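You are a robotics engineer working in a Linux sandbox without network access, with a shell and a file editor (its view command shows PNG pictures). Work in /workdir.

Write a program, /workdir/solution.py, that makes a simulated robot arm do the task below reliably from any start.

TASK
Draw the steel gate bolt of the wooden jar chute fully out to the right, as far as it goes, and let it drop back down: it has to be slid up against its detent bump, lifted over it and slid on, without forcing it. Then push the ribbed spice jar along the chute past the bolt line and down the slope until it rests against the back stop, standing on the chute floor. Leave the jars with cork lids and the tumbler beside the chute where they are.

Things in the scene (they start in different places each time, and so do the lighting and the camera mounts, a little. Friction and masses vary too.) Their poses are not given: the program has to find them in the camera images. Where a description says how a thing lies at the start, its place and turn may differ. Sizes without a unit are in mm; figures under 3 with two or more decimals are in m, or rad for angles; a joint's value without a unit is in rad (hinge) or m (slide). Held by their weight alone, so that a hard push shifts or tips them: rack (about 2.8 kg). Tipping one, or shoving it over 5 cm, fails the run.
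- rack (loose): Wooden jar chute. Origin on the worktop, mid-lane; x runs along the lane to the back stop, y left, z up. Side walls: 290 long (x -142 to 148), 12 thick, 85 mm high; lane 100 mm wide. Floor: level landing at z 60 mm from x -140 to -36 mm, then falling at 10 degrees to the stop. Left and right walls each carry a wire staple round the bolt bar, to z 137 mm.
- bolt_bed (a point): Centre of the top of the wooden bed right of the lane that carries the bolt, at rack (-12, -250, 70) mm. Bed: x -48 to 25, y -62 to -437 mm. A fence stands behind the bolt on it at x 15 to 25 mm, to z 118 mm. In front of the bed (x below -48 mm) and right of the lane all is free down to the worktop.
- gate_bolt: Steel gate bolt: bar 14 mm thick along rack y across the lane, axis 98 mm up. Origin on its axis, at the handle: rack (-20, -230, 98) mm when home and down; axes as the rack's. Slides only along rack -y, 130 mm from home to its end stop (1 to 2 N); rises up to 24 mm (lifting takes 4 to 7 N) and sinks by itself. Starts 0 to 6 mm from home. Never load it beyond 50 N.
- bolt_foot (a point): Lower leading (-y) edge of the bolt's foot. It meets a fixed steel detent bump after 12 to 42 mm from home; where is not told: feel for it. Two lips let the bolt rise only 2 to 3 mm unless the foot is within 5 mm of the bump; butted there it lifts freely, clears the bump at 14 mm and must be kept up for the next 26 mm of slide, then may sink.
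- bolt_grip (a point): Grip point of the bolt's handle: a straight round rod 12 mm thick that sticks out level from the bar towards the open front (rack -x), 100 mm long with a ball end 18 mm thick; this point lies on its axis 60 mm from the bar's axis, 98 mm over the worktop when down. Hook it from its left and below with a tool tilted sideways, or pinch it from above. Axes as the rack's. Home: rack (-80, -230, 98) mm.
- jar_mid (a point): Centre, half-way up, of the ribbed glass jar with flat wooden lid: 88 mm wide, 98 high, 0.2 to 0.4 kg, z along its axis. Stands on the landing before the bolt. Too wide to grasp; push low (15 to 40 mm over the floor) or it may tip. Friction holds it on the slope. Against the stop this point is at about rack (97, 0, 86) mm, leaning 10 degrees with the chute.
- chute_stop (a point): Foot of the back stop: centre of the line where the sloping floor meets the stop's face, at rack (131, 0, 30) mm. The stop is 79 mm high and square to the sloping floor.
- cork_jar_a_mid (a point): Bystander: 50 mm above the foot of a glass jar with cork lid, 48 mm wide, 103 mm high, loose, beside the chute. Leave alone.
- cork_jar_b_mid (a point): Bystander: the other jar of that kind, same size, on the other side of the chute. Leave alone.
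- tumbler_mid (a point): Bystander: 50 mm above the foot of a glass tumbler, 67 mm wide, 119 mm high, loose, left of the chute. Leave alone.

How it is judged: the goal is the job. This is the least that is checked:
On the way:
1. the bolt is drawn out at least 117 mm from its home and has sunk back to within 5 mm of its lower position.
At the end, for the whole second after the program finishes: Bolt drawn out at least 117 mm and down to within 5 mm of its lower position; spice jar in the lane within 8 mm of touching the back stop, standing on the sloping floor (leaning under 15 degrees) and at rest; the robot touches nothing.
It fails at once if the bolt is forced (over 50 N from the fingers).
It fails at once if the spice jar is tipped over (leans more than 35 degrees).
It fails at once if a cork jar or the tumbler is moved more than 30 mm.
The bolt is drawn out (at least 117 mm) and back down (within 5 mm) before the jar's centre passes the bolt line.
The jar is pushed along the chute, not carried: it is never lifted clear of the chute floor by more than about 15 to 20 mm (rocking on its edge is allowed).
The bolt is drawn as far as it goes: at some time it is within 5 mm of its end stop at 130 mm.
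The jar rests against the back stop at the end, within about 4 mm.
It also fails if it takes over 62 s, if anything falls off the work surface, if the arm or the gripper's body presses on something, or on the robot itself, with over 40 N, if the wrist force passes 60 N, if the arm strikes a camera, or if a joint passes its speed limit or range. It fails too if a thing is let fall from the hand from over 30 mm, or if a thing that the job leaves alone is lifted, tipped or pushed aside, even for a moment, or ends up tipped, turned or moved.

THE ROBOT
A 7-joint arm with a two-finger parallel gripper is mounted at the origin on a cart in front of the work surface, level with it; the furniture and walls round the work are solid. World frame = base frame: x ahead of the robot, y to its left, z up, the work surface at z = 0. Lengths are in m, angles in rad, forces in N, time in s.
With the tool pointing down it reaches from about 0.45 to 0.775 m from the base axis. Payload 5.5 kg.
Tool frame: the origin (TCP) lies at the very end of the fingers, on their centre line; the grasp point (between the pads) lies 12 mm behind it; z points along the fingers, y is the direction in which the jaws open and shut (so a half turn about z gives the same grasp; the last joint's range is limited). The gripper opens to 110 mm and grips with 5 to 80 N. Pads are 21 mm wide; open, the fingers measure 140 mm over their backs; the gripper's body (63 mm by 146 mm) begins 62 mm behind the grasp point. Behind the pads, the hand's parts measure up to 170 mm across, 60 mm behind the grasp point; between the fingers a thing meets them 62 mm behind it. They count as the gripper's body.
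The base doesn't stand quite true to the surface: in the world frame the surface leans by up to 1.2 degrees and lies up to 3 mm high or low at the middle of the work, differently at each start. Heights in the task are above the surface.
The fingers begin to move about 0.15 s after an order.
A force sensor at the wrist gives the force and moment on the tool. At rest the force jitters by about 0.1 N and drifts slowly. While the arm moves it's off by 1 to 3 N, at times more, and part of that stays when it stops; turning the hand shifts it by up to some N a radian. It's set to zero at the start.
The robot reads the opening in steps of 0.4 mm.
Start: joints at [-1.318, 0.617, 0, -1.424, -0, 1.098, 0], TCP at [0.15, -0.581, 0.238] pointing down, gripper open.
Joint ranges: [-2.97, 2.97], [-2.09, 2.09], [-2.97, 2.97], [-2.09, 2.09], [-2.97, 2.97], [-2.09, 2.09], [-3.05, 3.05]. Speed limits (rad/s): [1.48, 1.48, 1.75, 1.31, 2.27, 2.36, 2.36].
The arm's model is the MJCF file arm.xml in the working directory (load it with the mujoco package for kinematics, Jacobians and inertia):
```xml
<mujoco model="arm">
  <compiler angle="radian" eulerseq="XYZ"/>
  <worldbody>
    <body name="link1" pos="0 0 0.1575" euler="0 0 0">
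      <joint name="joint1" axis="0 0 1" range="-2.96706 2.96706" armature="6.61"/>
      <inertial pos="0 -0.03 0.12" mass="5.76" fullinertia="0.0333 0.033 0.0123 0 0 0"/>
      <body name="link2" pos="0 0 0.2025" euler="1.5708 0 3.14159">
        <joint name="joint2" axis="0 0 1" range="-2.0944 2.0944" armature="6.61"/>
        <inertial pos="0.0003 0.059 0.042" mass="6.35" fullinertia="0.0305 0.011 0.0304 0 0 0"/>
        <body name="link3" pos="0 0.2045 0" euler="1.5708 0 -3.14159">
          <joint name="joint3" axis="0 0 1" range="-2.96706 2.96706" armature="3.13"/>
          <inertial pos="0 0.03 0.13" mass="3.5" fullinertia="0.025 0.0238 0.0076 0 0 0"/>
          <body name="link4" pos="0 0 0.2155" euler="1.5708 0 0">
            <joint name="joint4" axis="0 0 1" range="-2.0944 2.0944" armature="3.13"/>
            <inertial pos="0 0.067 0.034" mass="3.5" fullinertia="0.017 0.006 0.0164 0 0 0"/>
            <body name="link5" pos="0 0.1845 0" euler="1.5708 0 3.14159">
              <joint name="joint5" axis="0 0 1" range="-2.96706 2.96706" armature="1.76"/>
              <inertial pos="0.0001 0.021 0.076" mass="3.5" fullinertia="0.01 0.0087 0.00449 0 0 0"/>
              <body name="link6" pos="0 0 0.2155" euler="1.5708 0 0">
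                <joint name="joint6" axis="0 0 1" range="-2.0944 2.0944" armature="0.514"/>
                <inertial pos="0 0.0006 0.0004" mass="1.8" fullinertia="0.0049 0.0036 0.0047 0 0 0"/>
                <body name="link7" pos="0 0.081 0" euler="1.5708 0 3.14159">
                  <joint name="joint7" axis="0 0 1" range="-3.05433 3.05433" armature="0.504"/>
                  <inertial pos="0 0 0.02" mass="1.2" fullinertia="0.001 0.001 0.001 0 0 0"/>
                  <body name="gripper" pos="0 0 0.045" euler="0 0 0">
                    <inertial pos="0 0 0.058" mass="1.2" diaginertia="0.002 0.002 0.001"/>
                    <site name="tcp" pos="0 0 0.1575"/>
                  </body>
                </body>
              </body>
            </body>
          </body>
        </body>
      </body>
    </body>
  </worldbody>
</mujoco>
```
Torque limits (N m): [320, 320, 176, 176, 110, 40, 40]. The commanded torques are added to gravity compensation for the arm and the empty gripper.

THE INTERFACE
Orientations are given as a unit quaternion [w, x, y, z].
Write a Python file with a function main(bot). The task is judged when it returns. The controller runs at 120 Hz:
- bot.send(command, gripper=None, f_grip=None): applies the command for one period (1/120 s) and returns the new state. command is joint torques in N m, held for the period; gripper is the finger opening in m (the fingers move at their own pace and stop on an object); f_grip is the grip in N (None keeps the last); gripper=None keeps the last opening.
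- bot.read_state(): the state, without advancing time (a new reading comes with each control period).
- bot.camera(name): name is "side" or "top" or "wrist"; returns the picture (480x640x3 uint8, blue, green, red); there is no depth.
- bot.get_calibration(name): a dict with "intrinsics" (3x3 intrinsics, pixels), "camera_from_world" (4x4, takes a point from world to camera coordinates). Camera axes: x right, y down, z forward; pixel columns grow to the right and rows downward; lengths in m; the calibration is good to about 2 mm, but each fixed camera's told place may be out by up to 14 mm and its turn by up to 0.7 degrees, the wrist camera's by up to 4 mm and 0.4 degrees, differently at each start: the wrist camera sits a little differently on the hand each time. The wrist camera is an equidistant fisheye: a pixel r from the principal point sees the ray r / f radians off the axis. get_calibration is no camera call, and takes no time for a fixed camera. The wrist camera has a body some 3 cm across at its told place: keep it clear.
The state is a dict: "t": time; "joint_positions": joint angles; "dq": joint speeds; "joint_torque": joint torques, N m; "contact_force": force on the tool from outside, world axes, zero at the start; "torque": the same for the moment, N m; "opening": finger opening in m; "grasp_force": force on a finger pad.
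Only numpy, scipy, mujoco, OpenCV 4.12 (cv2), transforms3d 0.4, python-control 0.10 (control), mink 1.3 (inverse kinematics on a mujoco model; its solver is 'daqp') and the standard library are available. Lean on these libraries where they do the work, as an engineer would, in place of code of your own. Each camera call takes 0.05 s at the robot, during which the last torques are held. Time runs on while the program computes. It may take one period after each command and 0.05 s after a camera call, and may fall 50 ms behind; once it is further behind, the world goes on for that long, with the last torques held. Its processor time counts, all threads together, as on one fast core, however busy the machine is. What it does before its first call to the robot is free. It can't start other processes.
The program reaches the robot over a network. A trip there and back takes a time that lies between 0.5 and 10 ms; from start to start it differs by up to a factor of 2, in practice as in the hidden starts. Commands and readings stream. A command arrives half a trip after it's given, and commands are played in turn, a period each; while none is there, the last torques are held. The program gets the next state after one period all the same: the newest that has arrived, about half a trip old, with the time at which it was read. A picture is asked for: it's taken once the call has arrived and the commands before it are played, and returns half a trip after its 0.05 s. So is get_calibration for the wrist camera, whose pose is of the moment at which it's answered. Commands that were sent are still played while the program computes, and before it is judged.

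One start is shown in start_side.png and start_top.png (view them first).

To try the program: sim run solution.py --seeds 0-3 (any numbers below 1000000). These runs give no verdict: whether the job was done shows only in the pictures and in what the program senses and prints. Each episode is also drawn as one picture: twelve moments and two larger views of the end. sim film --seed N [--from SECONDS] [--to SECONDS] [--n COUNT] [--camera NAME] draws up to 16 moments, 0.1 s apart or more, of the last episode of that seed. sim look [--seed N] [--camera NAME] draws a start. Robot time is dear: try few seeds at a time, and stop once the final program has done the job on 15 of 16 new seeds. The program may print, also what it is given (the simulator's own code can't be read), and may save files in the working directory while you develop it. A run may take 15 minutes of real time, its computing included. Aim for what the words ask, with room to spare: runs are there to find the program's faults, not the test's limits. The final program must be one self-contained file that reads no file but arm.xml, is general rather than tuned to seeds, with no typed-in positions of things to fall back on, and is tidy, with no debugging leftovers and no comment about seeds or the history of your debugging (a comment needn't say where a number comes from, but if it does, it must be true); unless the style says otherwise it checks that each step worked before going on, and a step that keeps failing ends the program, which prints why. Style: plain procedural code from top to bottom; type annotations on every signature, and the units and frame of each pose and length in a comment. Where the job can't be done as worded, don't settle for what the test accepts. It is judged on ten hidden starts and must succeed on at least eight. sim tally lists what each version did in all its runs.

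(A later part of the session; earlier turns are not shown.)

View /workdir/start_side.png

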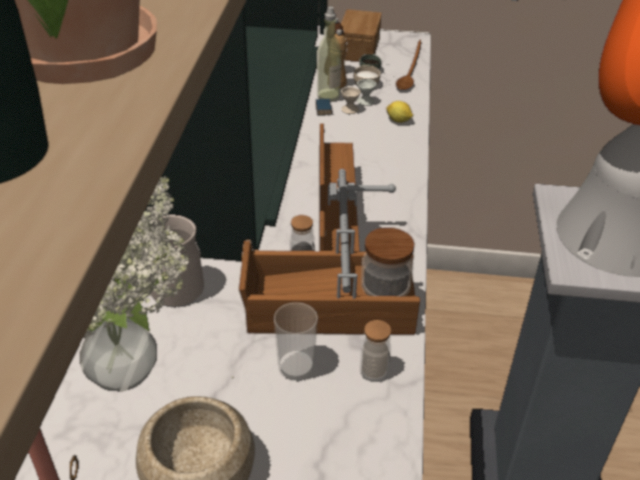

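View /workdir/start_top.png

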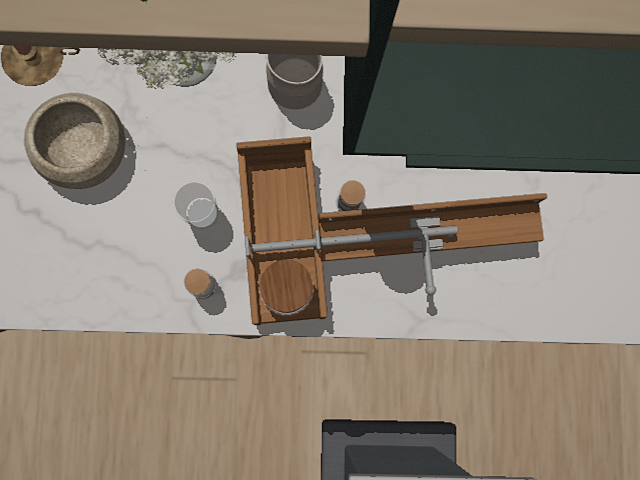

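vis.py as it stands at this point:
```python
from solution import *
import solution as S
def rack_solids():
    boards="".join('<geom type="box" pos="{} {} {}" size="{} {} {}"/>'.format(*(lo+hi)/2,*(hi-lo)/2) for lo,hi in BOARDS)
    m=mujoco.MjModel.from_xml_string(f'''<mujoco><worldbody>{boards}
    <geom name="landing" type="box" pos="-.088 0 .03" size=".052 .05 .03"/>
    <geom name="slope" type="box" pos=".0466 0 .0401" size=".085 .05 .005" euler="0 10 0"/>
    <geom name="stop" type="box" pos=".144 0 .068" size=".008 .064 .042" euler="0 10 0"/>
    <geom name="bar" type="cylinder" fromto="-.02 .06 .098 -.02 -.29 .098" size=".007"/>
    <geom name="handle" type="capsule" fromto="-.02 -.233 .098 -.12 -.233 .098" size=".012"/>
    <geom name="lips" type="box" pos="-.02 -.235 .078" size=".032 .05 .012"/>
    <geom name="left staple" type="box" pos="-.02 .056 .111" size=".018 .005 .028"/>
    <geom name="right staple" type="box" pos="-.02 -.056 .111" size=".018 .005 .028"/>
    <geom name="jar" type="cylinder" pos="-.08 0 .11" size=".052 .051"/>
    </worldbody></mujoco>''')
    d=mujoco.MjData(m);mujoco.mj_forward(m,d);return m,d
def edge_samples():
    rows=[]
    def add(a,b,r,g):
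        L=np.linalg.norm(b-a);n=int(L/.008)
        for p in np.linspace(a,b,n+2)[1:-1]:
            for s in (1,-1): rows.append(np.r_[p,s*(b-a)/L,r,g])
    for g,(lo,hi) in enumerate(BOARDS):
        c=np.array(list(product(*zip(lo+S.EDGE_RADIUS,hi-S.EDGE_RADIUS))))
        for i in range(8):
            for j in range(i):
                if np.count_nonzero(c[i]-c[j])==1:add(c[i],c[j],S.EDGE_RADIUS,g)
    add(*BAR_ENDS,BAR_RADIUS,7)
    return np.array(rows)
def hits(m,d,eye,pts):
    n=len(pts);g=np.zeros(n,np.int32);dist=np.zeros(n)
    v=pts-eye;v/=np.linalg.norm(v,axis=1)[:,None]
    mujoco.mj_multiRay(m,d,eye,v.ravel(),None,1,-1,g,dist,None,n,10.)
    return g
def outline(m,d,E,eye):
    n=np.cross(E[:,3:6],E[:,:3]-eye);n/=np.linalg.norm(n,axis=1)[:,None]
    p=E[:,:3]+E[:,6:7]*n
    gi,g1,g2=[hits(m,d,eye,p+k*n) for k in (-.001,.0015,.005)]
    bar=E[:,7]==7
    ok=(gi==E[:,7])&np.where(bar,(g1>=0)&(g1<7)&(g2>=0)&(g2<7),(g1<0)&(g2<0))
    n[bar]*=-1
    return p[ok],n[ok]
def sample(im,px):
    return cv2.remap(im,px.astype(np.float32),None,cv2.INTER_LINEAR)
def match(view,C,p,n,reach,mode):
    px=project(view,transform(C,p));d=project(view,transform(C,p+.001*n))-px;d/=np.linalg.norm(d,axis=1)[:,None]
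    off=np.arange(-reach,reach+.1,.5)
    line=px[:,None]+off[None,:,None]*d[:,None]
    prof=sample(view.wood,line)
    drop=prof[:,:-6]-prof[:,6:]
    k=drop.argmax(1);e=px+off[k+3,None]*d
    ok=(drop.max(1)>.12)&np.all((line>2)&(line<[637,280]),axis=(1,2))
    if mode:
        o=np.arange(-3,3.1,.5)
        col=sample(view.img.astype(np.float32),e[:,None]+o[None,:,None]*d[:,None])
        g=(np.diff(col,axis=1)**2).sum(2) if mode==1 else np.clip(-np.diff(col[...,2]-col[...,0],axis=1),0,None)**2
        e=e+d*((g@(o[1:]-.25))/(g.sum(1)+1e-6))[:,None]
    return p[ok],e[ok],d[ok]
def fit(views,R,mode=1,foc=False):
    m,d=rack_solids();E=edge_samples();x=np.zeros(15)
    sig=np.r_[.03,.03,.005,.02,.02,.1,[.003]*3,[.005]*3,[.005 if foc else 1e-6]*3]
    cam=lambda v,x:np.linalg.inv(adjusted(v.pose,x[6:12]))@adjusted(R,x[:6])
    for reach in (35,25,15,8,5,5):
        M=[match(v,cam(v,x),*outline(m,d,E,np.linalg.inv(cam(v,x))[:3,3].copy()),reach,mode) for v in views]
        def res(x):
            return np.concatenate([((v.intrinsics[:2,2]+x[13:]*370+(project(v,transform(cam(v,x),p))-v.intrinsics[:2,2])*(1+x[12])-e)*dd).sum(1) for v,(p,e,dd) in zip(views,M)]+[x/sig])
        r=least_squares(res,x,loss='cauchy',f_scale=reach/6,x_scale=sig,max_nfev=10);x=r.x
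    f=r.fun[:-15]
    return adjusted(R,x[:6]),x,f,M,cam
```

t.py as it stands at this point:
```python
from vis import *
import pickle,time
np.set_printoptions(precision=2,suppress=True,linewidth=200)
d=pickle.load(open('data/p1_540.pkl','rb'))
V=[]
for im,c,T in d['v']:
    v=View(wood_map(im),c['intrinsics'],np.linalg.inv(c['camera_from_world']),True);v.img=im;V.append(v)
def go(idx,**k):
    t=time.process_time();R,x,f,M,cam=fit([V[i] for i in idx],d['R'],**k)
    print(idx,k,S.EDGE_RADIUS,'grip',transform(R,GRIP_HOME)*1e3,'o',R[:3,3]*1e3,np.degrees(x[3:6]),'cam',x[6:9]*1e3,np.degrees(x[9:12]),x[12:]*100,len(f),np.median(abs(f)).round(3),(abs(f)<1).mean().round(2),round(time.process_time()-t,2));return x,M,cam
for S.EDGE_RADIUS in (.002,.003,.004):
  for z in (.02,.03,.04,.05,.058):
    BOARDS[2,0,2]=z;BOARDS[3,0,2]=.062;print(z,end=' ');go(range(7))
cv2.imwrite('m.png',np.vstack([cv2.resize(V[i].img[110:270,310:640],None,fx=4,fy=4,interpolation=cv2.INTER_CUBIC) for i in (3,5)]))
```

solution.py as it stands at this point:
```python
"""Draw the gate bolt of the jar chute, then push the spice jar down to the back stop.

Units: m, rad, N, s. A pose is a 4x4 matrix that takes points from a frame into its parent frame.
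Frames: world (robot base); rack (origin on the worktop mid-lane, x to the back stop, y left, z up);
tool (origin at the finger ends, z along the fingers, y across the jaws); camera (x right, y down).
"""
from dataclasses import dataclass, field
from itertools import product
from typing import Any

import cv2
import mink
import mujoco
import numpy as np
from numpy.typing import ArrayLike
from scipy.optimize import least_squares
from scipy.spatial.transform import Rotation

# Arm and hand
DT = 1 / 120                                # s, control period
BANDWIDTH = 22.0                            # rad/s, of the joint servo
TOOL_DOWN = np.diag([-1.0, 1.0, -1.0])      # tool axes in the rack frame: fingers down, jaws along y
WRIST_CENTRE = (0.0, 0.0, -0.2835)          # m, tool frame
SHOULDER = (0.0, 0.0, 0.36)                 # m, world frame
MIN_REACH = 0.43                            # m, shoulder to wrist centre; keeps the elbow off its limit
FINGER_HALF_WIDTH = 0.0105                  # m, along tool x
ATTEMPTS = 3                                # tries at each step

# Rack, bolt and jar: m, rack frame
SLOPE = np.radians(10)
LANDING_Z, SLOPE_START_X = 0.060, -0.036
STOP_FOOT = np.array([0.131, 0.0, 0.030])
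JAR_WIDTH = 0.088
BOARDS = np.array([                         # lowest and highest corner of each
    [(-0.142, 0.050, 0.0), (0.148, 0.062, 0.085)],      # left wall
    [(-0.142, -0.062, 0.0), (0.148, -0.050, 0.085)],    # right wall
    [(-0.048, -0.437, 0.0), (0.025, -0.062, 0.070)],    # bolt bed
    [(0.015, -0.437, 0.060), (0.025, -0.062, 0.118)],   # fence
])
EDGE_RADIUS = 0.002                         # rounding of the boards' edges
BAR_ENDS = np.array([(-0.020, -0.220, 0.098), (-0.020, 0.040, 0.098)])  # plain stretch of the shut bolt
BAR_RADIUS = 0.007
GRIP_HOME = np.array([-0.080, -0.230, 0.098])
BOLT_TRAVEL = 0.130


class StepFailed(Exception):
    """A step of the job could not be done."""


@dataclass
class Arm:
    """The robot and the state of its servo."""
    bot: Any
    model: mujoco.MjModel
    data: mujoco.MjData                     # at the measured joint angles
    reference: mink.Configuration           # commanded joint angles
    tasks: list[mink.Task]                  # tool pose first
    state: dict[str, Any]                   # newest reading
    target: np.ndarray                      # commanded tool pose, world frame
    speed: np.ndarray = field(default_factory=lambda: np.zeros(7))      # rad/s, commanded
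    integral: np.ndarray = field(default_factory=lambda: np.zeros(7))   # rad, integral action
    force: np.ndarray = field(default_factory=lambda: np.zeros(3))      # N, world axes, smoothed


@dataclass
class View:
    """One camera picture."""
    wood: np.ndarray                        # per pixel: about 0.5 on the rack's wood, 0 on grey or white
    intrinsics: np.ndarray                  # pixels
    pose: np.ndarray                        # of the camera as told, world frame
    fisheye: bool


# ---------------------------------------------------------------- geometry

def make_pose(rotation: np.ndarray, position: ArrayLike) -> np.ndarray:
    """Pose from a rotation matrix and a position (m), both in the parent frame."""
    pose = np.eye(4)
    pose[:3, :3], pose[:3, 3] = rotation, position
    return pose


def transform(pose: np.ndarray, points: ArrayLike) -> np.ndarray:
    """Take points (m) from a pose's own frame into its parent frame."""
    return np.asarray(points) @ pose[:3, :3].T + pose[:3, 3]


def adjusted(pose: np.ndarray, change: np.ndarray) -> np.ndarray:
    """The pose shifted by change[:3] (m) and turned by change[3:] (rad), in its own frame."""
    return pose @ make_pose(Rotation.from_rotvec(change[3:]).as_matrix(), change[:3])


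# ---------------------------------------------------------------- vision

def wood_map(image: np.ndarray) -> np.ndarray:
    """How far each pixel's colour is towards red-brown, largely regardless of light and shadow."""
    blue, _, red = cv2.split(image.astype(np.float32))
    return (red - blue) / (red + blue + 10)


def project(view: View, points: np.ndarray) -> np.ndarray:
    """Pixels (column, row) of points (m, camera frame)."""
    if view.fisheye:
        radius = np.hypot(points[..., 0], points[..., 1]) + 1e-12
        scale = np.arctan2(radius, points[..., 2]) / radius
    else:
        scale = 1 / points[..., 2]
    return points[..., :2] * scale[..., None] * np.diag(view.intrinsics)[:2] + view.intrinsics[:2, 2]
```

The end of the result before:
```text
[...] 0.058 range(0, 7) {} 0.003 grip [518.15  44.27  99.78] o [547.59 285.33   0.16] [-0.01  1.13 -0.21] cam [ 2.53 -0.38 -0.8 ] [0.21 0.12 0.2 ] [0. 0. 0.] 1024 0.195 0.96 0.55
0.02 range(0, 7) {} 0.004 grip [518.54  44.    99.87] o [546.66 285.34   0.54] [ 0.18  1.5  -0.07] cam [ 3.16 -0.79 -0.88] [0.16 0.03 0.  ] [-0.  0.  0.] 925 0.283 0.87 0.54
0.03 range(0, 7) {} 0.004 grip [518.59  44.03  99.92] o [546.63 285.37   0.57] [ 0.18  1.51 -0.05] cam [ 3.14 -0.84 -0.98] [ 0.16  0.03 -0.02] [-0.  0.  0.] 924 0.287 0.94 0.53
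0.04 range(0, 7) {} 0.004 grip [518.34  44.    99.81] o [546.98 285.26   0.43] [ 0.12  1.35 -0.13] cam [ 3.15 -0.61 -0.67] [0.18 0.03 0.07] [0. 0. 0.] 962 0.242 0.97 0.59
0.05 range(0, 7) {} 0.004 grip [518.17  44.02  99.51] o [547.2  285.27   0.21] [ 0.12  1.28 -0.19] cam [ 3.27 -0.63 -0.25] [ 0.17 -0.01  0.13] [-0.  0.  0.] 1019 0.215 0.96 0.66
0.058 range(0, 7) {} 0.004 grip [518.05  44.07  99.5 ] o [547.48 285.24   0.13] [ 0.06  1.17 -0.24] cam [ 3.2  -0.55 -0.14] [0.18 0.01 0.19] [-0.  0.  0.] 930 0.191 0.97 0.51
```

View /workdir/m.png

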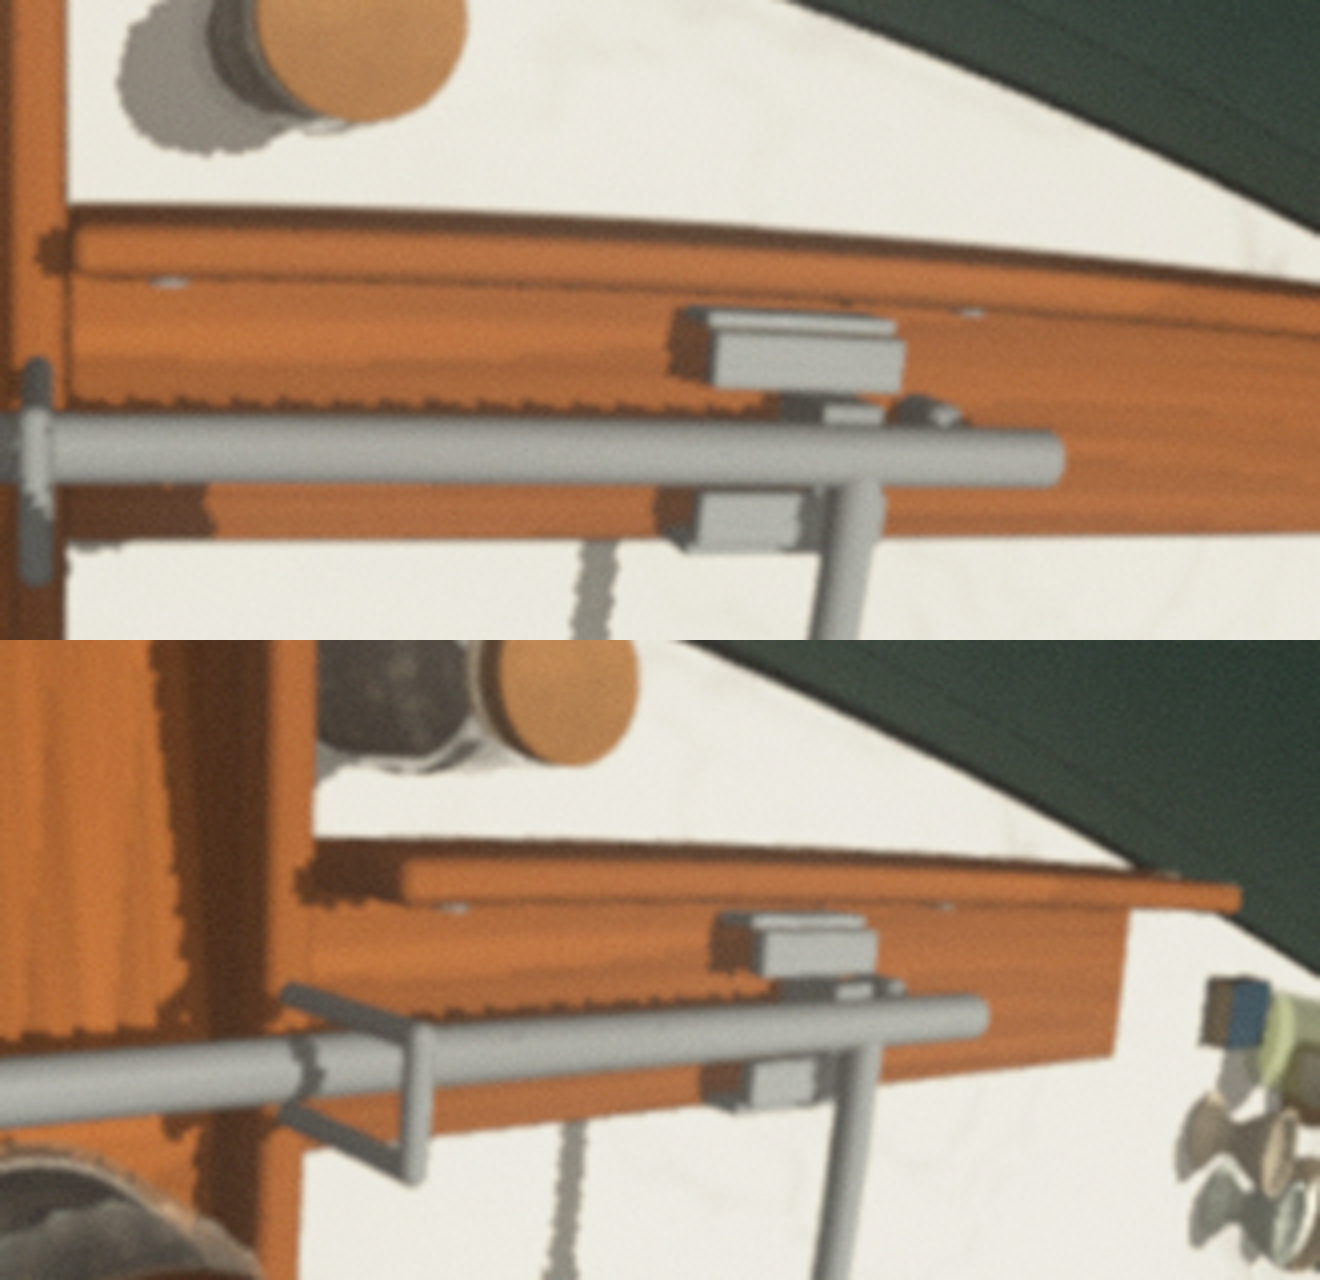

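```bash
cd /workdir; cat > solution.py <<'E'
"""Draw the gate bolt of the jar chute, then push the spice jar down to the back stop.

Units: m, rad, N, s. A pose is a 4x4 matrix that takes points from a frame into its parent frame.
Frames: world (robot base); rack (origin on the worktop mid-lane, x to the back stop, y left, z up);
tool (origin at the finger ends, z along the fingers, y across the jaws); camera (x right, y down).
"""
from dataclasses import dataclass, field
from itertools import combinations, product
from typing import Any

import cv2
import mink
import mujoco
import numpy as np
from numpy.typing import ArrayLike
from scipy.optimize import least_squares
from scipy.spatial.transform import Rotation

ATTEMPTS = 3                                # tries at a step before the program gives up

# Arm and hand
DT = 1 / 120                                # s, control period
BANDWIDTH = 22.0                            # rad/s, of the joint servo
TOOL_DOWN = np.diag([-1.0, 1.0, -1.0])      # tool axes in the rack frame: fingers down, jaws along y
SHOULDER = (0.0, 0.0, 0.36)                 # m, world frame
WRIST_CENTRE = (0.0, 0.0, -0.2835)          # m, tool frame
GRASP_POINT = (0.0, 0.0, -0.012)            # m, tool frame
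NOSE = (-0.0105, 0.0, 0.0)                  # m, tool frame: the fingertip edge that pushes the jar
MIN_REACH = 0.43                            # m, shoulder to wrist centre; keeps the elbow off its limit
FINGER_ROW = 275                            # pixels; the hand may fill the wrist picture below this row

# Rack, bolt and jar: m, rack frame
BOARDS = np.array([                         # lowest and highest corner of each
    [(-0.142, 0.050, 0.0), (0.148, 0.062, 0.085)],      # left wall
    [(-0.142, -0.062, 0.0), (0.148, -0.050, 0.085)],    # right wall
    [(-0.048, -0.437, 0.056), (0.025, -0.062, 0.070)],  # bolt bed
    [(0.015, -0.437, 0.062), (0.025, -0.062, 0.118)],   # fence
])
EDGE_RADIUS = 0.003                         # rounding of the boards' edges
BAR_ENDS = np.array([(-0.020, -0.220, 0.098), (-0.020, 0.040, 0.098)])  # plain stretch of the shut bolt
BAR_RADIUS = 0.007
GRIP_HOME = np.array([-0.080, -0.230, 0.098])
HANDLE_WIDTH = 0.012
BOLT_TRAVEL = 0.130
LANDING_FRONT_X, LANDING_BACK_X, LANDING_Z = -0.140, -0.036, 0.060
SLOPE = np.radians(10)                      # rad
DOWNHILL = np.array([np.cos(SLOPE), 0.0, -np.sin(SLOPE)])
SLOPE_NORMAL = np.array([np.sin(SLOPE), 0.0, np.cos(SLOPE)])
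STOP_FOOT = np.array([0.131, 0.0, 0.030])
JAR_WIDTH = 0.088

# How the job is done: m, rack frame
CLEAR_Z = 0.200                             # finger ends pass over everything on and beside the rack
BOLT_HOVER = 0.001                          # lift of the bolt while it slides under the lips
BOLT_LIFT = 0.019                           # between clearing the bump and the top of the bolt's rise
PUSH_HEIGHT = 0.035                         # over the floor; the hand's body clears jar and staples
JAW_GAP = 0.045                             # opening round the handle
GRIP_FORCE = 18.0                           # N
TOUCH_FORCE = 5.5                           # N; more than sliding takes, so a stop has been met
JAM_FORCE = 9.0                             # N; a move that should run freely is blocked
LIFT_FORCE = 12.0                           # N; more than lifting takes, so the lips hold the bolt
SURVEY = (                                  # tool position, and roll, pitch and yaw (rad) from straight down
    ((-0.04, -0.28, 0.23), (0.35, 0.0, 0.0)),
    ((-0.04, -0.15, 0.24), (0.0, 0.0, -1.0)),
    ((-0.02, 0.03, 0.23), (-0.35, 0.0, 0.0)),
    ((-0.03, -0.05, 0.24), (0.0, 0.0, 1.2)),
)


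class StepFailed(Exception):
    """A step of the job could not be done."""


@dataclass
class Arm:
    """The robot and the state of its servo."""
    bot: Any
    model: mujoco.MjModel
    data: mujoco.MjData                     # at the measured joint angles
    reference: mink.Configuration           # commanded joint angles
    tasks: list[mink.Task]                  # the tool's pose comes first
    state: dict[str, Any]                   # newest reading
    target: np.ndarray                      # commanded tool pose, world frame
    speed: np.ndarray = field(default_factory=lambda: np.zeros(7))       # rad/s, commanded
    integral: np.ndarray = field(default_factory=lambda: np.zeros(7))    # rad, integral action
    force: np.ndarray = field(default_factory=lambda: np.zeros(3))       # N, world axes, smoothed
    force_zero: np.ndarray = field(default_factory=lambda: np.zeros(3))  # N, world axes, sensor offset


@dataclass
class View:
    """One camera picture."""
    image: np.ndarray                       # blue, green, red; float32
    intrinsics: np.ndarray                  # pixels
    pose: np.ndarray                        # of the camera as told, world frame
    fisheye: bool


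# ---------------------------------------------------------------- geometry

def make_pose(rotation: np.ndarray, position: ArrayLike) -> np.ndarray:
    """Pose from a rotation matrix and a position (m), both in the parent frame."""
    pose = np.eye(4)
    pose[:3, :3], pose[:3, 3] = rotation, position
    return pose


def transform(pose: np.ndarray, points: ArrayLike) -> np.ndarray:
    """Take points (m) from a pose's own frame into its parent frame."""
    return np.asarray(points) @ pose[:3, :3].T + pose[:3, 3]


def adjusted(pose: np.ndarray, change: np.ndarray) -> np.ndarray:
    """The pose shifted by change[:3] (m) and turned by change[3:] (rad), in its own frame."""
    return pose @ make_pose(Rotation.from_rotvec(change[3:]).as_matrix(), change[:3])


def change_between(start: np.ndarray, goal: np.ndarray) -> np.ndarray:
    """Shift (m) and turn (rad), in the start pose's own frame, that lead to the goal pose."""
    relative = np.linalg.inv(start) @ goal
    return np.r_[relative[:3, 3], Rotation.from_matrix(relative[:3, :3]).as_rotvec()]


def unit(vectors: np.ndarray) -> np.ndarray:
    """The vectors scaled to length 1."""
    return vectors / (np.linalg.norm(vectors, axis=-1, keepdims=True) + 1e-12)


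def tool_at(rack: np.ndarray, place: ArrayLike, angles: ArrayLike = (0.0, 0.0, 0.0),
            part: ArrayLike = (0.0, 0.0, 0.0)) -> np.ndarray:
    """Tool pose (world frame) that puts `part` (m, tool frame) at `place` (m, rack frame).

    `angles` (rad) turn the tool from straight down about the rack's x, y and z. Close to the base
    the wrist is leant further outwards, as far as the elbow needs.
    """
    for lean in np.arange(0.0, 0.6, 0.02):
        rotation = Rotation.from_euler("xyz", np.add(angles, (0, lean, 0))).as_matrix() @ TOOL_DOWN
        pose = rack @ make_pose(rotation, place - rotation @ part)
        if np.linalg.norm(transform(pose, WRIST_CENTRE) - SHOULDER) >= MIN_REACH:
            return pose
    raise StepFailed("the rack stands too close to the robot's base")


# ---------------------------------------------------------------- motion

def connect(bot: Any) -> Arm:
    """Set up the servo at the robot's present joint angles."""
    model = mujoco.MjModel.from_xml_path("arm.xml")
    model.jnt_range[:] *= 0.99
    tool = mink.FrameTask("tcp", "site", position_cost=1.0, orientation_cost=0.5)
    elbow_up = mink.PostureTask(model, cost=[0, 0, 0.01, 0, 0, 0, 0], gain=0.05)
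    elbow_up.set_target(np.zeros(7))
    state = bot.read_state()
    data = mujoco.MjData(model)
    data.qpos[:] = state["joint_positions"]
    mujoco.mj_forward(model, data)
    reference = mink.Configuration(model, data.qpos)
    target = reference.get_transform_frame_to_world("tcp", "site").as_matrix()
    return Arm(bot, model, data, reference, [tool, elbow_up], state, target)


def tool_pose(arm: Arm) -> np.ndarray:
    """Measured tool pose, world frame."""
    site = arm.data.site("tcp")
    return make_pose(site.xmat.reshape(3, 3), site.xpos)


def servo(arm: Arm, target: np.ndarray, opening: float | None = None) -> None:
    """One period of computed-torque control to a tool pose (world frame) and a jaw opening (m)."""
    arm.target = target
    arm.tasks[0].set_target(mink.SE3.from_matrix(target))
    error = arm.reference.q - arm.state["joint_positions"]
    speed = mink.solve_ik(arm.reference, arm.tasks, DT, "daqp", damping=1e-6)
    arm.reference.integrate_inplace(speed, DT)
    arm.integral += 3.0 * DT * error
    acceleration = ((speed - arm.speed) / DT + BANDWIDTH**2 * (error + arm.integral)
                    + 1.6 * BANDWIDTH * (arm.speed - arm.state["dq"]))
    arm.speed = speed
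    torque = np.zeros(7)
    mujoco.mj_mulM(arm.model, arm.data, torque, acceleration)
    arm.state = arm.bot.send(torque, gripper=opening, f_grip=GRIP_FORCE)
    arm.data.qpos[:] = arm.state["joint_positions"]
    mujoco.mj_forward(arm.model, arm.data)
    arm.force += 0.3 * (arm.state["contact_force"] - arm.force_zero - arm.force)


def hold(arm: Arm, seconds: float) -> np.ndarray:
    """Keep still; returns the mean force on the tool meanwhile (N, world axes)."""
    forces = []
    for _ in range(round(seconds / DT)):
        servo(arm, arm.target)
        forces.append(arm.force.copy())
    return np.mean(forces, axis=0)


def zero_force(arm: Arm) -> None:
    """Take the present force reading as zero; the hand must touch nothing."""
    hold(arm, 0.1)
    arm.force_zero = arm.force_zero + hold(arm, 0.15)
    arm.force[:] = 0.0


def set_jaws(arm: Arm, opening: float) -> None:
    """Bring the jaws gently to an opening (m), or onto what lies between them."""
    for width in np.linspace(min(arm.state["opening"], 0.110), opening, round(0.6 / DT)):
        servo(arm, arm.target, width)
    hold(arm, 0.3)


def travel(arm: Arm, goal: np.ndarray) -> None:
    """Move through free space to a tool pose (world frame), on an arc round the base."""
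    start = arm.target
    change = change_between(start, goal)
    seconds = 0.5 + max(np.linalg.norm(change[:3]) / 0.27, np.linalg.norm(change[3:]) / 0.9)
    first, last = (np.array([np.hypot(x, y), np.arctan2(y, x), z]) for x, y, z in (start[:3, 3], goal[:3, 3]))
    for phase in np.linspace(0, 1, round(seconds / DT)):
        share = phase**3 * (10 - 15 * phase + 6 * phase**2)
        radius, bearing, height = first + share * (last - first)
        pose = adjusted(start, share * change)
        pose[:3, 3] = radius * np.cos(bearing), radius * np.sin(bearing), height
        servo(arm, pose)
        if np.linalg.norm(tool_pose(arm)[:3, 3] - pose[:3, 3]) > 0.010:
            raise StepFailed("the arm cannot follow its path")


def feel(arm: Arm, goal: np.ndarray, speed: float, limit: float, soft_axis: np.ndarray | None = None) -> bool:
    """Move straight towards a tool pose (world frame) at `speed` (m/s).

    Halts and returns True if more than `limit` (N) opposes the move. Along `soft_axis`
    (unit vector, world axes) the tool gives way to any force.
    """
    start = arm.target.copy()
    change = change_between(start, goal)
    length = np.linalg.norm(change[:3])
    heading = unit(goal[:3, 3] - start[:3, 3])
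    ramp = speed / 0.2                      # m/s^2
    done, pace = 0.0, 0.0                   # m, m/s
    while done < length:
        pace = min(speed, pace + ramp * DT, np.sqrt(2 * ramp * (length - done)))
        done = min(length, done + pace * DT)
        if soft_axis is not None:
            start[:3, 3] += 0.0003 * DT * (arm.force @ soft_axis) * soft_axis
        servo(arm, adjusted(start, change * done / length))
        if -arm.force @ heading > limit:
            return True
    return False


def shifted(arm: Arm, rack: np.ndarray, shift: ArrayLike) -> np.ndarray:
    """The commanded tool pose (world frame) moved by `shift` (m, rack axes)."""
    return make_pose(np.eye(3), rack[:3, :3] @ shift) @ arm.target


def place_of(arm: Arm, rack: np.ndarray, part: ArrayLike) -> np.ndarray:
    """Where a part of the tool (m, tool frame) is measured to be (m, rack frame)."""
    return transform(np.linalg.inv(rack) @ tool_pose(arm), part)


def rise_clear(arm: Arm, rack: np.ndarray) -> None:
    """Lift the hand straight up until it is above everything on the rack."""
    travel(arm, shifted(arm, rack, (0, 0, CLEAR_Z - place_of(arm, rack, NOSE)[2])))


# ---------------------------------------------------------------- vision

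def look(arm: Arm, camera: str) -> View:
    """Let the arm settle and take a picture."""
    hold(arm, 0.15)
    calibration = arm.bot.get_calibration(camera)
    image = arm.bot.camera(camera).astype(np.float32)
    hold(arm, 0.05)
    pose = np.linalg.inv(calibration["camera_from_world"])
    return View(image, np.asarray(calibration["intrinsics"]), pose, camera == "wrist")


def project(view: View, points: np.ndarray) -> np.ndarray:
    """Pixels (column, row) of points (m, camera frame)."""
    if view.fisheye:
        radius = np.hypot(points[..., 0], points[..., 1]) + 1e-12
        scale = np.arctan2(radius, points[..., 2]) / radius
    else:
        scale = 1 / points[..., 2]
    return points[..., :2] * scale[..., None] * np.diag(view.intrinsics)[:2] + view.intrinsics[:2, 2]


def colours_at(view: View, pixels: np.ndarray) -> np.ndarray:
    """Colours at a two-dimensional array of pixels (column, row)."""
    return cv2.remap(view.image, pixels.astype(np.float32), None, cv2.INTER_LINEAR)


def woodiness(colours: np.ndarray) -> np.ndarray:
    """About 0.5 for the rack's wood and 0 for grey or white, in light and in shadow."""
    blue, red = colours[..., 0], colours[..., 2]
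    return (red - blue) / (red + blue + 10)


def match_footprint(view: View) -> tuple[np.ndarray, float]:
    """Rough rack pose (world frame) from a picture from above, and the contrast in woodiness there."""
    cell, half = 0.005, 95                  # m a cell; cells from the template's centre to its rim
    xs, ys = np.arange(-0.2, 1.35, cell), np.arange(-1.0, 1.25, cell)   # m, world frame
    grid = np.stack(np.meshgrid(xs, ys, [0.08], indexing="ij"), axis=-1)[:, :, 0]
    pixels = project(view, transform(np.linalg.inv(view.pose), grid))
    plan = np.clip(woodiness(colours_at(view, pixels)), 0, 0.4)
    ahead, left = np.mgrid[-half:half + 1, -half:half + 1] * cell
    lane = (np.abs(ahead) < BOARDS[0, 1, 0]) & (np.abs(left) < BOARDS[0, 1, 1])
    bed = (ahead > BOARDS[2, 0, 0]) & (ahead < BOARDS[2, 1, 0]) & (left > BOARDS[2, 0, 1]) & (left < 0)
    inside = (lane | bed).astype(np.float32)
    around = cv2.dilate(inside, np.ones((9, 9))) - inside
    template = inside / inside.sum() - around / around.sum()
    matches = []
    for degrees in range(-44, 45, 2):
        turned = cv2.warpAffine(template, cv2.getRotationMatrix2D((half, half), degrees, 1), template.shape)
        _, contrast, _, (column, row) = cv2.minMaxLoc(cv2.matchTemplate(plan, turned, cv2.TM_CCORR))
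        matches.append((contrast, degrees, xs[row + half], ys[column + half]))
    contrast, degrees, x, y = max(matches)
    return make_pose(Rotation.from_euler("z", degrees, degrees=True).as_matrix(), (x, y, 0)), contrast


def rack_solids() -> tuple[mujoco.MjModel, mujoco.MjData]:
    """Solids (m, rack frame) that tell what hides what: wood first, then the bar and roomy hulls of the rest."""
    boards = "".join('<geom type="box" pos="{} {} {}" size="{} {} {}"/>'.format(*(low + high) / 2, *(high - low) / 2)
                     for low, high in BOARDS)
    model = mujoco.MjModel.from_xml_string(f"""<mujoco><worldbody>{boards}
        <geom name="landing" type="box" pos="-.088 0 .03" size=".052 .05 .03"/>
        <geom name="slope" type="box" pos=".047 0 .04" size=".085 .05 .005" euler="0 10 0"/>
        <geom name="stop" type="box" pos=".144 0 .068" size=".008 .064 .042" euler="0 10 0"/>
        <geom name="bar" type="cylinder" fromto="-.02 .06 .098 -.02 -.29 .098" size="{BAR_RADIUS}"/>
        <geom name="handle" type="capsule" fromto="-.02 -.233 .098 -.12 -.233 .098" size=".012"/>
        <geom name="lips" type="box" pos="-.02 -.235 .078" size=".032 .05 .012"/>
        <geom name="left staple" type="box" pos="-.02 .056 .111" size=".018 .005 .028"/>
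        <geom name="right staple" type="box" pos="-.02 -.056 .111" size=".018 .005 .028"/>
        <geom name="jar" type="cylinder" pos="-.08 0 .11" size=".052 .051"/>
        </worldbody></mujoco>""")
    data = mujoco.MjData(model)
    mujoco.mj_forward(model, data)
    return model, data


def edge_samples(bar: int) -> np.ndarray:
    """Rows along the boards' edges and the bar: point (m, rack frame), direction, radius (m), solid."""
    edges = [(*BAR_ENDS, BAR_RADIUS, bar)]
    for solid, (low, high) in enumerate(BOARDS):
        corners = np.array(list(product(*zip(low + EDGE_RADIUS, high - EDGE_RADIUS))))
        edges += [(a, b, EDGE_RADIUS, solid) for a, b in combinations(corners, 2) if np.count_nonzero(a - b) == 1]
    return np.array([(*point, *direction, radius, solid)
                     for a, b, radius, solid in edges
                     for direction in (unit(b - a), unit(a - b))
                     for point in np.linspace(a, b, int(np.linalg.norm(b - a) / 0.008) + 2)[1:-1]])


def wood_outline(model: mujoco.MjModel, data: mujoco.MjData, samples: np.ndarray,
                 eye: np.ndarray) -> tuple[np.ndarray, np.ndarray]:
    """Points where the wood ends as seen from `eye`, and normals away from the wood (m, rack frame)."""
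    bar, count = model.geom("bar").id, len(samples)
    normals = unit(np.cross(samples[:, 3:6], samples[:, :3] - eye))
    points = samples[:, :3] + samples[:, 6:7] * normals
    seen = np.zeros((3, count), np.int32)   # solid seen just inside the edge and at two places outside; -1: none
    for solids, offset in zip(seen, (-0.001, 0.0015, 0.005)):
        rays = unit(points + offset * normals - eye).ravel()
        mujoco.mj_multiRay(model, data, eye.copy(), rays, None, 1, -1, solids, np.zeros(count), None, count, 10.0)
    on_bar = samples[:, 7] == bar
    before_wood = np.all((seen[1:] >= 0) & (seen[1:] < bar), axis=0)
    before_nothing = np.all(seen[1:] < 0, axis=0)
    keep = (seen[0] == samples[:, 7]) & np.where(on_bar, before_wood, before_nothing)
    normals[on_bar] *= -1
    return points[keep], normals[keep]


def find_edges(view: View, rack_in_camera: np.ndarray, points: np.ndarray, normals: np.ndarray,
               reach: float) -> tuple[np.ndarray, np.ndarray, np.ndarray]:
    """Seek the wood's edge within `reach` pixels of each outline point (m, rack frame).

    Returns the points that have one, the edge's pixels and its normals in the picture.
    """
    pixels = project(view, transform(rack_in_camera, points))
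    across = unit(project(view, transform(rack_in_camera, points + 0.001 * normals)) - pixels)
    steps = np.arange(-reach, reach + 0.1, 0.5)
    lines = pixels[:, None] + steps[:, None] * across[:, None]
    profiles = woodiness(colours_at(view, lines))
    drops = profiles[:, :-6] - profiles[:, 6:]
    edges = pixels + steps[drops.argmax(axis=1) + 3, None] * across
    # Woodiness is not linear in a blend of two colours, so centre on the colour gradient itself.
    near = np.arange(-3, 3.1, 0.5)
    weights = np.sum(np.diff(colours_at(view, edges[:, None] + near[:, None] * across[:, None]), axis=1)**2, axis=2)
    edges += (weights @ (near[1:] - 0.25) / (weights.sum(axis=1) + 1e-6))[:, None] * across
    in_sight = np.all((lines > 2) & (lines < (view.image.shape[1] - 3, FINGER_ROW)), axis=(1, 2))
    keep = in_sight & (drops.max(axis=1) > 0.1)
    return points[keep], edges[keep], across[keep]


def edge_errors(changes: np.ndarray, spreads: np.ndarray, rough: np.ndarray, views: list[View],
                matches: list[tuple[np.ndarray, np.ndarray, np.ndarray]]) -> np.ndarray:
    """Changes to the rack pose and camera mount over their spreads, then each edge's miss in pixels."""
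    errors = [changes / spreads]
    rack = adjusted(rough, changes[:6])
    for view, (points, edges, across) in zip(views, matches):
        rack_in_camera = np.linalg.inv(adjusted(view.pose, changes[6:])) @ rack
        errors.append(np.sum((project(view, transform(rack_in_camera, points)) - edges) * across, axis=1))
    return np.concatenate(errors)


def fit_rack(arm: Arm, views: list[View], rough: np.ndarray) -> tuple[np.ndarray, np.ndarray, np.ndarray]:
    """Fit the rack's outline to wrist views, starting from a rough pose (world frame).

    Returns the rack pose (world frame), the correction to the camera's told pose (m and rad,
    camera frame) and each edge's miss in pixels.
    """
    model, data = rack_solids()
    samples = edge_samples(model.geom("bar").id)
    spreads = np.r_[0.03, 0.03, 0.005, 0.02, 0.02, 0.1, [0.003] * 3, [0.005] * 3]  # m, rad: rack, then camera
    changes = np.zeros(12)
    for reach in (40, 30, 20, 12, 6, 5):
        matches = []
        for view in views:
            rack_in_camera = np.linalg.inv(adjusted(view.pose, changes[6:])) @ adjusted(rough, changes[:6])
            outline = wood_outline(model, data, samples, np.linalg.inv(rack_in_camera)[:3, 3])
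            matches.append(find_edges(view, rack_in_camera, *outline, reach))
        fit = least_squares(edge_errors, changes, args=(spreads, rough, views, matches),
                            loss="cauchy", f_scale=reach / 6, x_scale=spreads, max_nfev=10)
        changes = fit.x
        hold(arm, 0.08)                     # the arm drifts if the servo waits for the whole fit
    return adjusted(rough, changes[:6]), changes[6:], np.abs(fit.fun[12:])


def jar_foot_x(view: View, rack: np.ndarray, mount: np.ndarray, end_x: float) -> float | None:
    """Where the jar first covers the lane's centre line between x = 0 and `end_x` (m, rack frame)."""
    xs = np.linspace(0.0, end_x, round(abs(end_x) / 0.0005))
    zs = LANDING_Z - np.tan(SLOPE) * np.maximum(xs - LANDING_BACK_X, 0)
    floor = np.array([np.c_[xs, np.full_like(xs, y), zs] for y in np.linspace(-0.006, 0.006, 7)])
    pixels = project(view, transform(np.linalg.inv(adjusted(view.pose, mount)) @ rack, floor))
    profile = woodiness(colours_at(view, pixels)).mean(axis=0)
    covered = profile < 0.6 * np.median(profile[:20])
    return float(xs[covered.argmax()]) if covered.any() else None


# ---------------------------------------------------------------- the job

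def locate_rack(arm: Arm) -> tuple[np.ndarray, np.ndarray]:
    """Rack pose (world frame) and correction to the wrist camera's pose (m and rad, camera frame)."""
    for _ in range(ATTEMPTS):
        rack, contrast = match_footprint(look(arm, "top"))
        hold(arm, 0.2)
        if contrast > 0.1:
            break
    else:
        raise StepFailed("the top camera does not show the rack")
    for _ in range(2):
        views = []
        for place, angles in SURVEY:
            travel(arm, tool_at(rack, place, angles))
            views.append(look(arm, "wrist"))
        fitted, mount, misses = fit_rack(arm, views, rack)
        if np.sum(misses < 1.0) > max(200, 0.7 * len(misses)) and fitted[2, 2] > np.cos(np.radians(2.5)):
            return fitted, mount
    raise StepFailed("the rack's outline does not fit the wrist pictures")


def bolt_position(arm: Arm, rack: np.ndarray) -> tuple[float, float]:
    """Slide from home (m, along rack -y) and lift (m, along rack z) of the bolt in the hand."""
    _, y, z = place_of(arm, rack, GRASP_POINT) - GRIP_HOME
    return -y, z


def holds_handle(arm: Arm) -> bool:
    """Whether the jaws are shut on something as thick as the handle."""
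    return abs(arm.state["opening"] - HANDLE_WIDTH) < 0.003 and arm.state["grasp_force"] > GRIP_FORCE / 4


def move_bolt(arm: Arm, rack: np.ndarray, slide: float, lift: float, speed: float, limit: float) -> bool:
    """Take the bolt towards a slide and lift (m, as in bolt_position) at `speed` (m/s).

    Returns True if it was halted by more than `limit` (N).
    """
    _, y, z = transform(np.linalg.inv(rack) @ arm.target, GRASP_POINT) - GRIP_HOME
    halted = feel(arm, shifted(arm, rack, (0, -slide - y, lift - z)), speed, limit, soft_axis=rack[:3, 0])
    if not holds_handle(arm):
        raise StepFailed("the bolt's handle slipped out of the fingers")
    return halted


def grasp_handle(arm: Arm, rack: np.ndarray) -> None:
    """Pinch the handle from above; the closing jaws slide the bolt the few mm to their centre."""
    handle = GRIP_HOME - (0, 0.004, 0)      # m, rack frame
    stroke = [tool_at(rack, GRIP_HOME - (0, slide, 0), part=GRASP_POINT) for slide in np.linspace(0, BOLT_TRAVEL, 4)]
    rotation = max(stroke, key=lambda pose: pose[:3, 2] @ rack[:3, 2])[:3, :3]  # leant enough for the whole stroke
    grasp, above = (make_pose(rotation, transform(rack, handle + (0, 0, height)) - rotation @ GRASP_POINT)
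                    for height in (0.0, 0.045))
    servo(arm, arm.target, JAW_GAP)
    travel(arm, tool_at(rack, (*handle[:2], CLEAR_Z)))
    for _ in range(ATTEMPTS):
        travel(arm, above)
        zero_force(arm)
        if not feel(arm, grasp, 0.05, JAM_FORCE):
            zero_force(arm)
            set_jaws(arm, 0.0)
            if holds_handle(arm):
                return
            set_jaws(arm, JAW_GAP)
    raise StepFailed("the fingers do not get hold of the bolt's handle")


def lift_at_bump(arm: Arm, rack: np.ndarray) -> None:
    """Slide the bolt until its foot meets the detent bump, ease off and lift it."""
    for attempt in range(ATTEMPTS):
        move_bolt(arm, rack, bolt_position(arm, rack)[0], BOLT_HOVER, 0.01, LIFT_FORCE)
        if not move_bolt(arm, rack, 0.050, BOLT_HOVER, 0.01, TOUCH_FORCE + 1.5 * attempt):
            raise StepFailed("no detent bump was felt")
        bump = bolt_position(arm, rack)[0]
        eased = bump - 0.0015
        move_bolt(arm, rack, eased, BOLT_HOVER, 0.01, JAM_FORCE)
        move_bolt(arm, rack, eased, BOLT_LIFT, 0.015, LIFT_FORCE)
        if bolt_position(arm, rack)[1] > BOLT_LIFT - 0.002:
            print(f"Bolt lifted at the bump, {1000 * bump:.1f} mm from home.")
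            return
    raise StepFailed("the bolt does not lift at the bump")


def draw_to_end(arm: Arm, rack: np.ndarray) -> None:
    """Carry the lifted bolt over the bump and on until its end stop is felt."""
    for _ in range(ATTEMPTS):
        halted = (move_bolt(arm, rack, BOLT_TRAVEL - 0.007, BOLT_LIFT, 0.035, JAM_FORCE)
                  or move_bolt(arm, rack, BOLT_TRAVEL + 0.006, BOLT_LIFT, 0.008, TOUCH_FORCE))
        slide = bolt_position(arm, rack)[0]
        if halted and abs(slide - BOLT_TRAVEL) < 0.004:
            move_bolt(arm, rack, slide - 0.0005, BOLT_LIFT, 0.01, JAM_FORCE)
            print(f"Bolt at its end stop, {1000 * slide:.1f} mm from home.")
            return
        move_bolt(arm, rack, slide - 0.002, BOLT_LIFT, 0.01, JAM_FORCE)
    raise StepFailed(f"the bolt's end stop was not found; it went {1000 * slide:.0f} mm from home")


def lower_and_release(arm: Arm, rack: np.ndarray) -> None:
    """Let the bolt down to its lower position, open the jaws and lift the hand away."""
    for _ in range(ATTEMPTS):
        move_bolt(arm, rack, bolt_position(arm, rack)[0], 0.0, 0.02, TOUCH_FORCE / 2)
        if bolt_position(arm, rack)[1] < 0.003:
            break
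    else:
        raise StepFailed("the bolt does not sink")
    for _ in range(ATTEMPTS):
        set_jaws(arm, JAW_GAP)
        if arm.state["opening"] > JAW_GAP - 0.005:
            rise_clear(arm, rack)
            return
    raise StepFailed("the jaws do not let go of the handle")


def find_jar(arm: Arm, rack: np.ndarray, mount: np.ndarray, end_x: float) -> float:
    """From above mid-lane, see the near side of the jar on the way to `end_x`; its x (m, rack frame)."""
    travel(arm, tool_at(rack, (-0.075, 0.0, CLEAR_Z)))
    for _ in range(ATTEMPTS):
        foot_x = jar_foot_x(look(arm, "wrist"), rack, mount, end_x)
        if foot_x is not None:
            return foot_x
    raise StepFailed("the wrist camera does not show the jar in the lane")


def push_jar(arm: Arm, rack: np.ndarray, rear_x: float) -> None:
    """Push the jar, whose rear is at `rear_x` (m, rack frame), with shut fingers until the stop is felt."""
    # The fingers lean back so that only their tips touch; less so on the slope, to clear the staples.
    on_landing, on_slope = (0.0, -0.2, 0.0), (0.0, -0.05, 0.0)          # rad
    entry_x, level = rear_x - 0.015, LANDING_Z + PUSH_HEIGHT            # m, rack frame
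    end = STOP_FOOT - JAR_WIDTH * DOWNHILL + PUSH_HEIGHT * SLOPE_NORMAL  # m, rack frame
    entry = tool_at(rack, (entry_x, 0.0, level), on_landing, NOSE)
    travel(arm, make_pose(np.eye(3), rack[:3, 2] * (CLEAR_Z - level)) @ entry)
    zero_force(arm)
    if feel(arm, entry, 0.06, JAM_FORCE):
        rise_clear(arm, rack)
        raise StepFailed("there is no room for the fingers behind the jar")
    zero_force(arm)
    for place, angles in (((LANDING_BACK_X, 0.0, level), on_landing), (end - 0.008 * DOWNHILL, on_slope)):
        for _ in range(ATTEMPTS):
            if not feel(arm, tool_at(rack, place, angles, NOSE), 0.03, JAM_FORCE):
                break
            travel(arm, shifted(arm, rack, -0.005 * DOWNHILL))
        else:
            raise StepFailed("the jar is stuck in the chute")
    for attempt in range(ATTEMPTS):
        halted = feel(arm, tool_at(rack, end + 0.008 * DOWNHILL, on_slope, NOSE), 0.008, TOUCH_FORCE + attempt)
        short = (end - place_of(arm, rack, NOSE)) @ DOWNHILL            # m
        travel(arm, shifted(arm, rack, -0.008 * DOWNHILL))
        if halted and short < 0.003:
            print(f"Back stop felt {-1000 * short:+.1f} mm from where it was expected.")
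            rise_clear(arm, rack)
            return
    raise StepFailed("the jar was not felt to meet the back stop")


def main(bot: Any) -> None:
    """Do the job, or print why it could not be done."""
    cv2.setNumThreads(1)
    arm = connect(bot)
    try:
        rack, mount = locate_rack(arm)
        grasp_handle(arm, rack)
        lift_at_bump(arm, rack)
        draw_to_end(arm, rack)
        lower_and_release(arm, rack)
        servo(arm, arm.target, 0.0)
        push_jar(arm, rack, find_jar(arm, rack, mount, LANDING_FRONT_X) - JAR_WIDTH)
        gap = (STOP_FOOT[0] - find_jar(arm, rack, mount, STOP_FOOT[0])) / np.cos(SLOPE) - JAR_WIDTH  # m
        if abs(gap) > 0.008:
            raise StepFailed(f"the jar is seen {1000 * gap:.0f} mm from its place at the back stop")
        print("Done: the jar is seen at the back stop.")
    except StepFailed as failure:
        print(f"Stopped: {failure}.")
    hold(arm, 0.3)
E
cat > devtail.py <<'E'

import pickle
_D=dict(log=[],views=[],ev=[])
np.set_printoptions(precision=2,suppress=True,linewidth=200)
_servo,_look,_fit,_main,_feel,_jf=servo,look,fit_rack,main,feel,jar_foot_x
def servo(arm,t,opening=None):
    _servo(arm,t,opening);s=arm.state
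    _D['log'].append(np.r_[s['t'],t[:3,3],tool_pose(arm)[:3,3],arm.force,s['opening'],s['grasp_force'],s['joint_positions'],s['contact_force']-arm.force_zero])
def look(arm,c):
    v=_look(arm,c);_D['views'].append((v.image.astype(np.uint8),v.intrinsics,v.pose,v.fisheye));return v
def fit_rack(arm,v,r):
    o=_fit(arm,v,r);_D['rack'],_D['mount'],_D['rough']=o[0],o[1],r;c=change_between(r,o[0])
    print('fit',o[0][:3,3]*1e3,'chg',c[:3]*1e3,np.degrees(c[3:]),'cam',o[1][:3]*1e3,len(o[2]),(o[2]<1).mean().round(2),np.median(o[2]).round(2));return o
def feel(arm,*a,**k):
    i=len(_D['log']);r=_feel(arm,*a,**k);_D['ev'].append((i,len(_D['log']),r));return r
def jar_foot_x(*a):
    r=_jf(*a);print('foot',r);return r
def main(bot):
    try:_main(bot)
    finally:
        _D['log']=np.array(_D['log']);n='data/r_%d_%d.pkl'%tuple(_D['rack'][:2,3]*1e4);print(n,'qmax',abs(_D['log'][:,12:19]).max(0),'halts',[int(e[2]) for e in _D['ev']]);pickle.dump(_D,open(n,'wb'))
E
cat > t2.py <<'E'
from solution import *
import pickle,time
cv2.setNumThreads(1)
d=pickle.load(open('data/p1_540.pkl','rb'));im,c=d['top'];t=time.process_time()
print(match_footprint(View(im.astype(np.float32),c['intrinsics'],np.linalg.inv(c['camera_from_world']),False)),time.process_time()-t)
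E
python t2.py
```

```text
(array([[ 0.9781476 , -0.20791169,  0.        ,  0.545     ],
       [ 0.20791169,  0.9781476 ,  0.        ,  0.305     ],
       [ 0.        ,  0.        ,  1.        ,  0.        ],
       [ 0.        ,  0.        ,  0.        ,  1.        ]]), 0.2362242490053177) 0.3188075960000001
```

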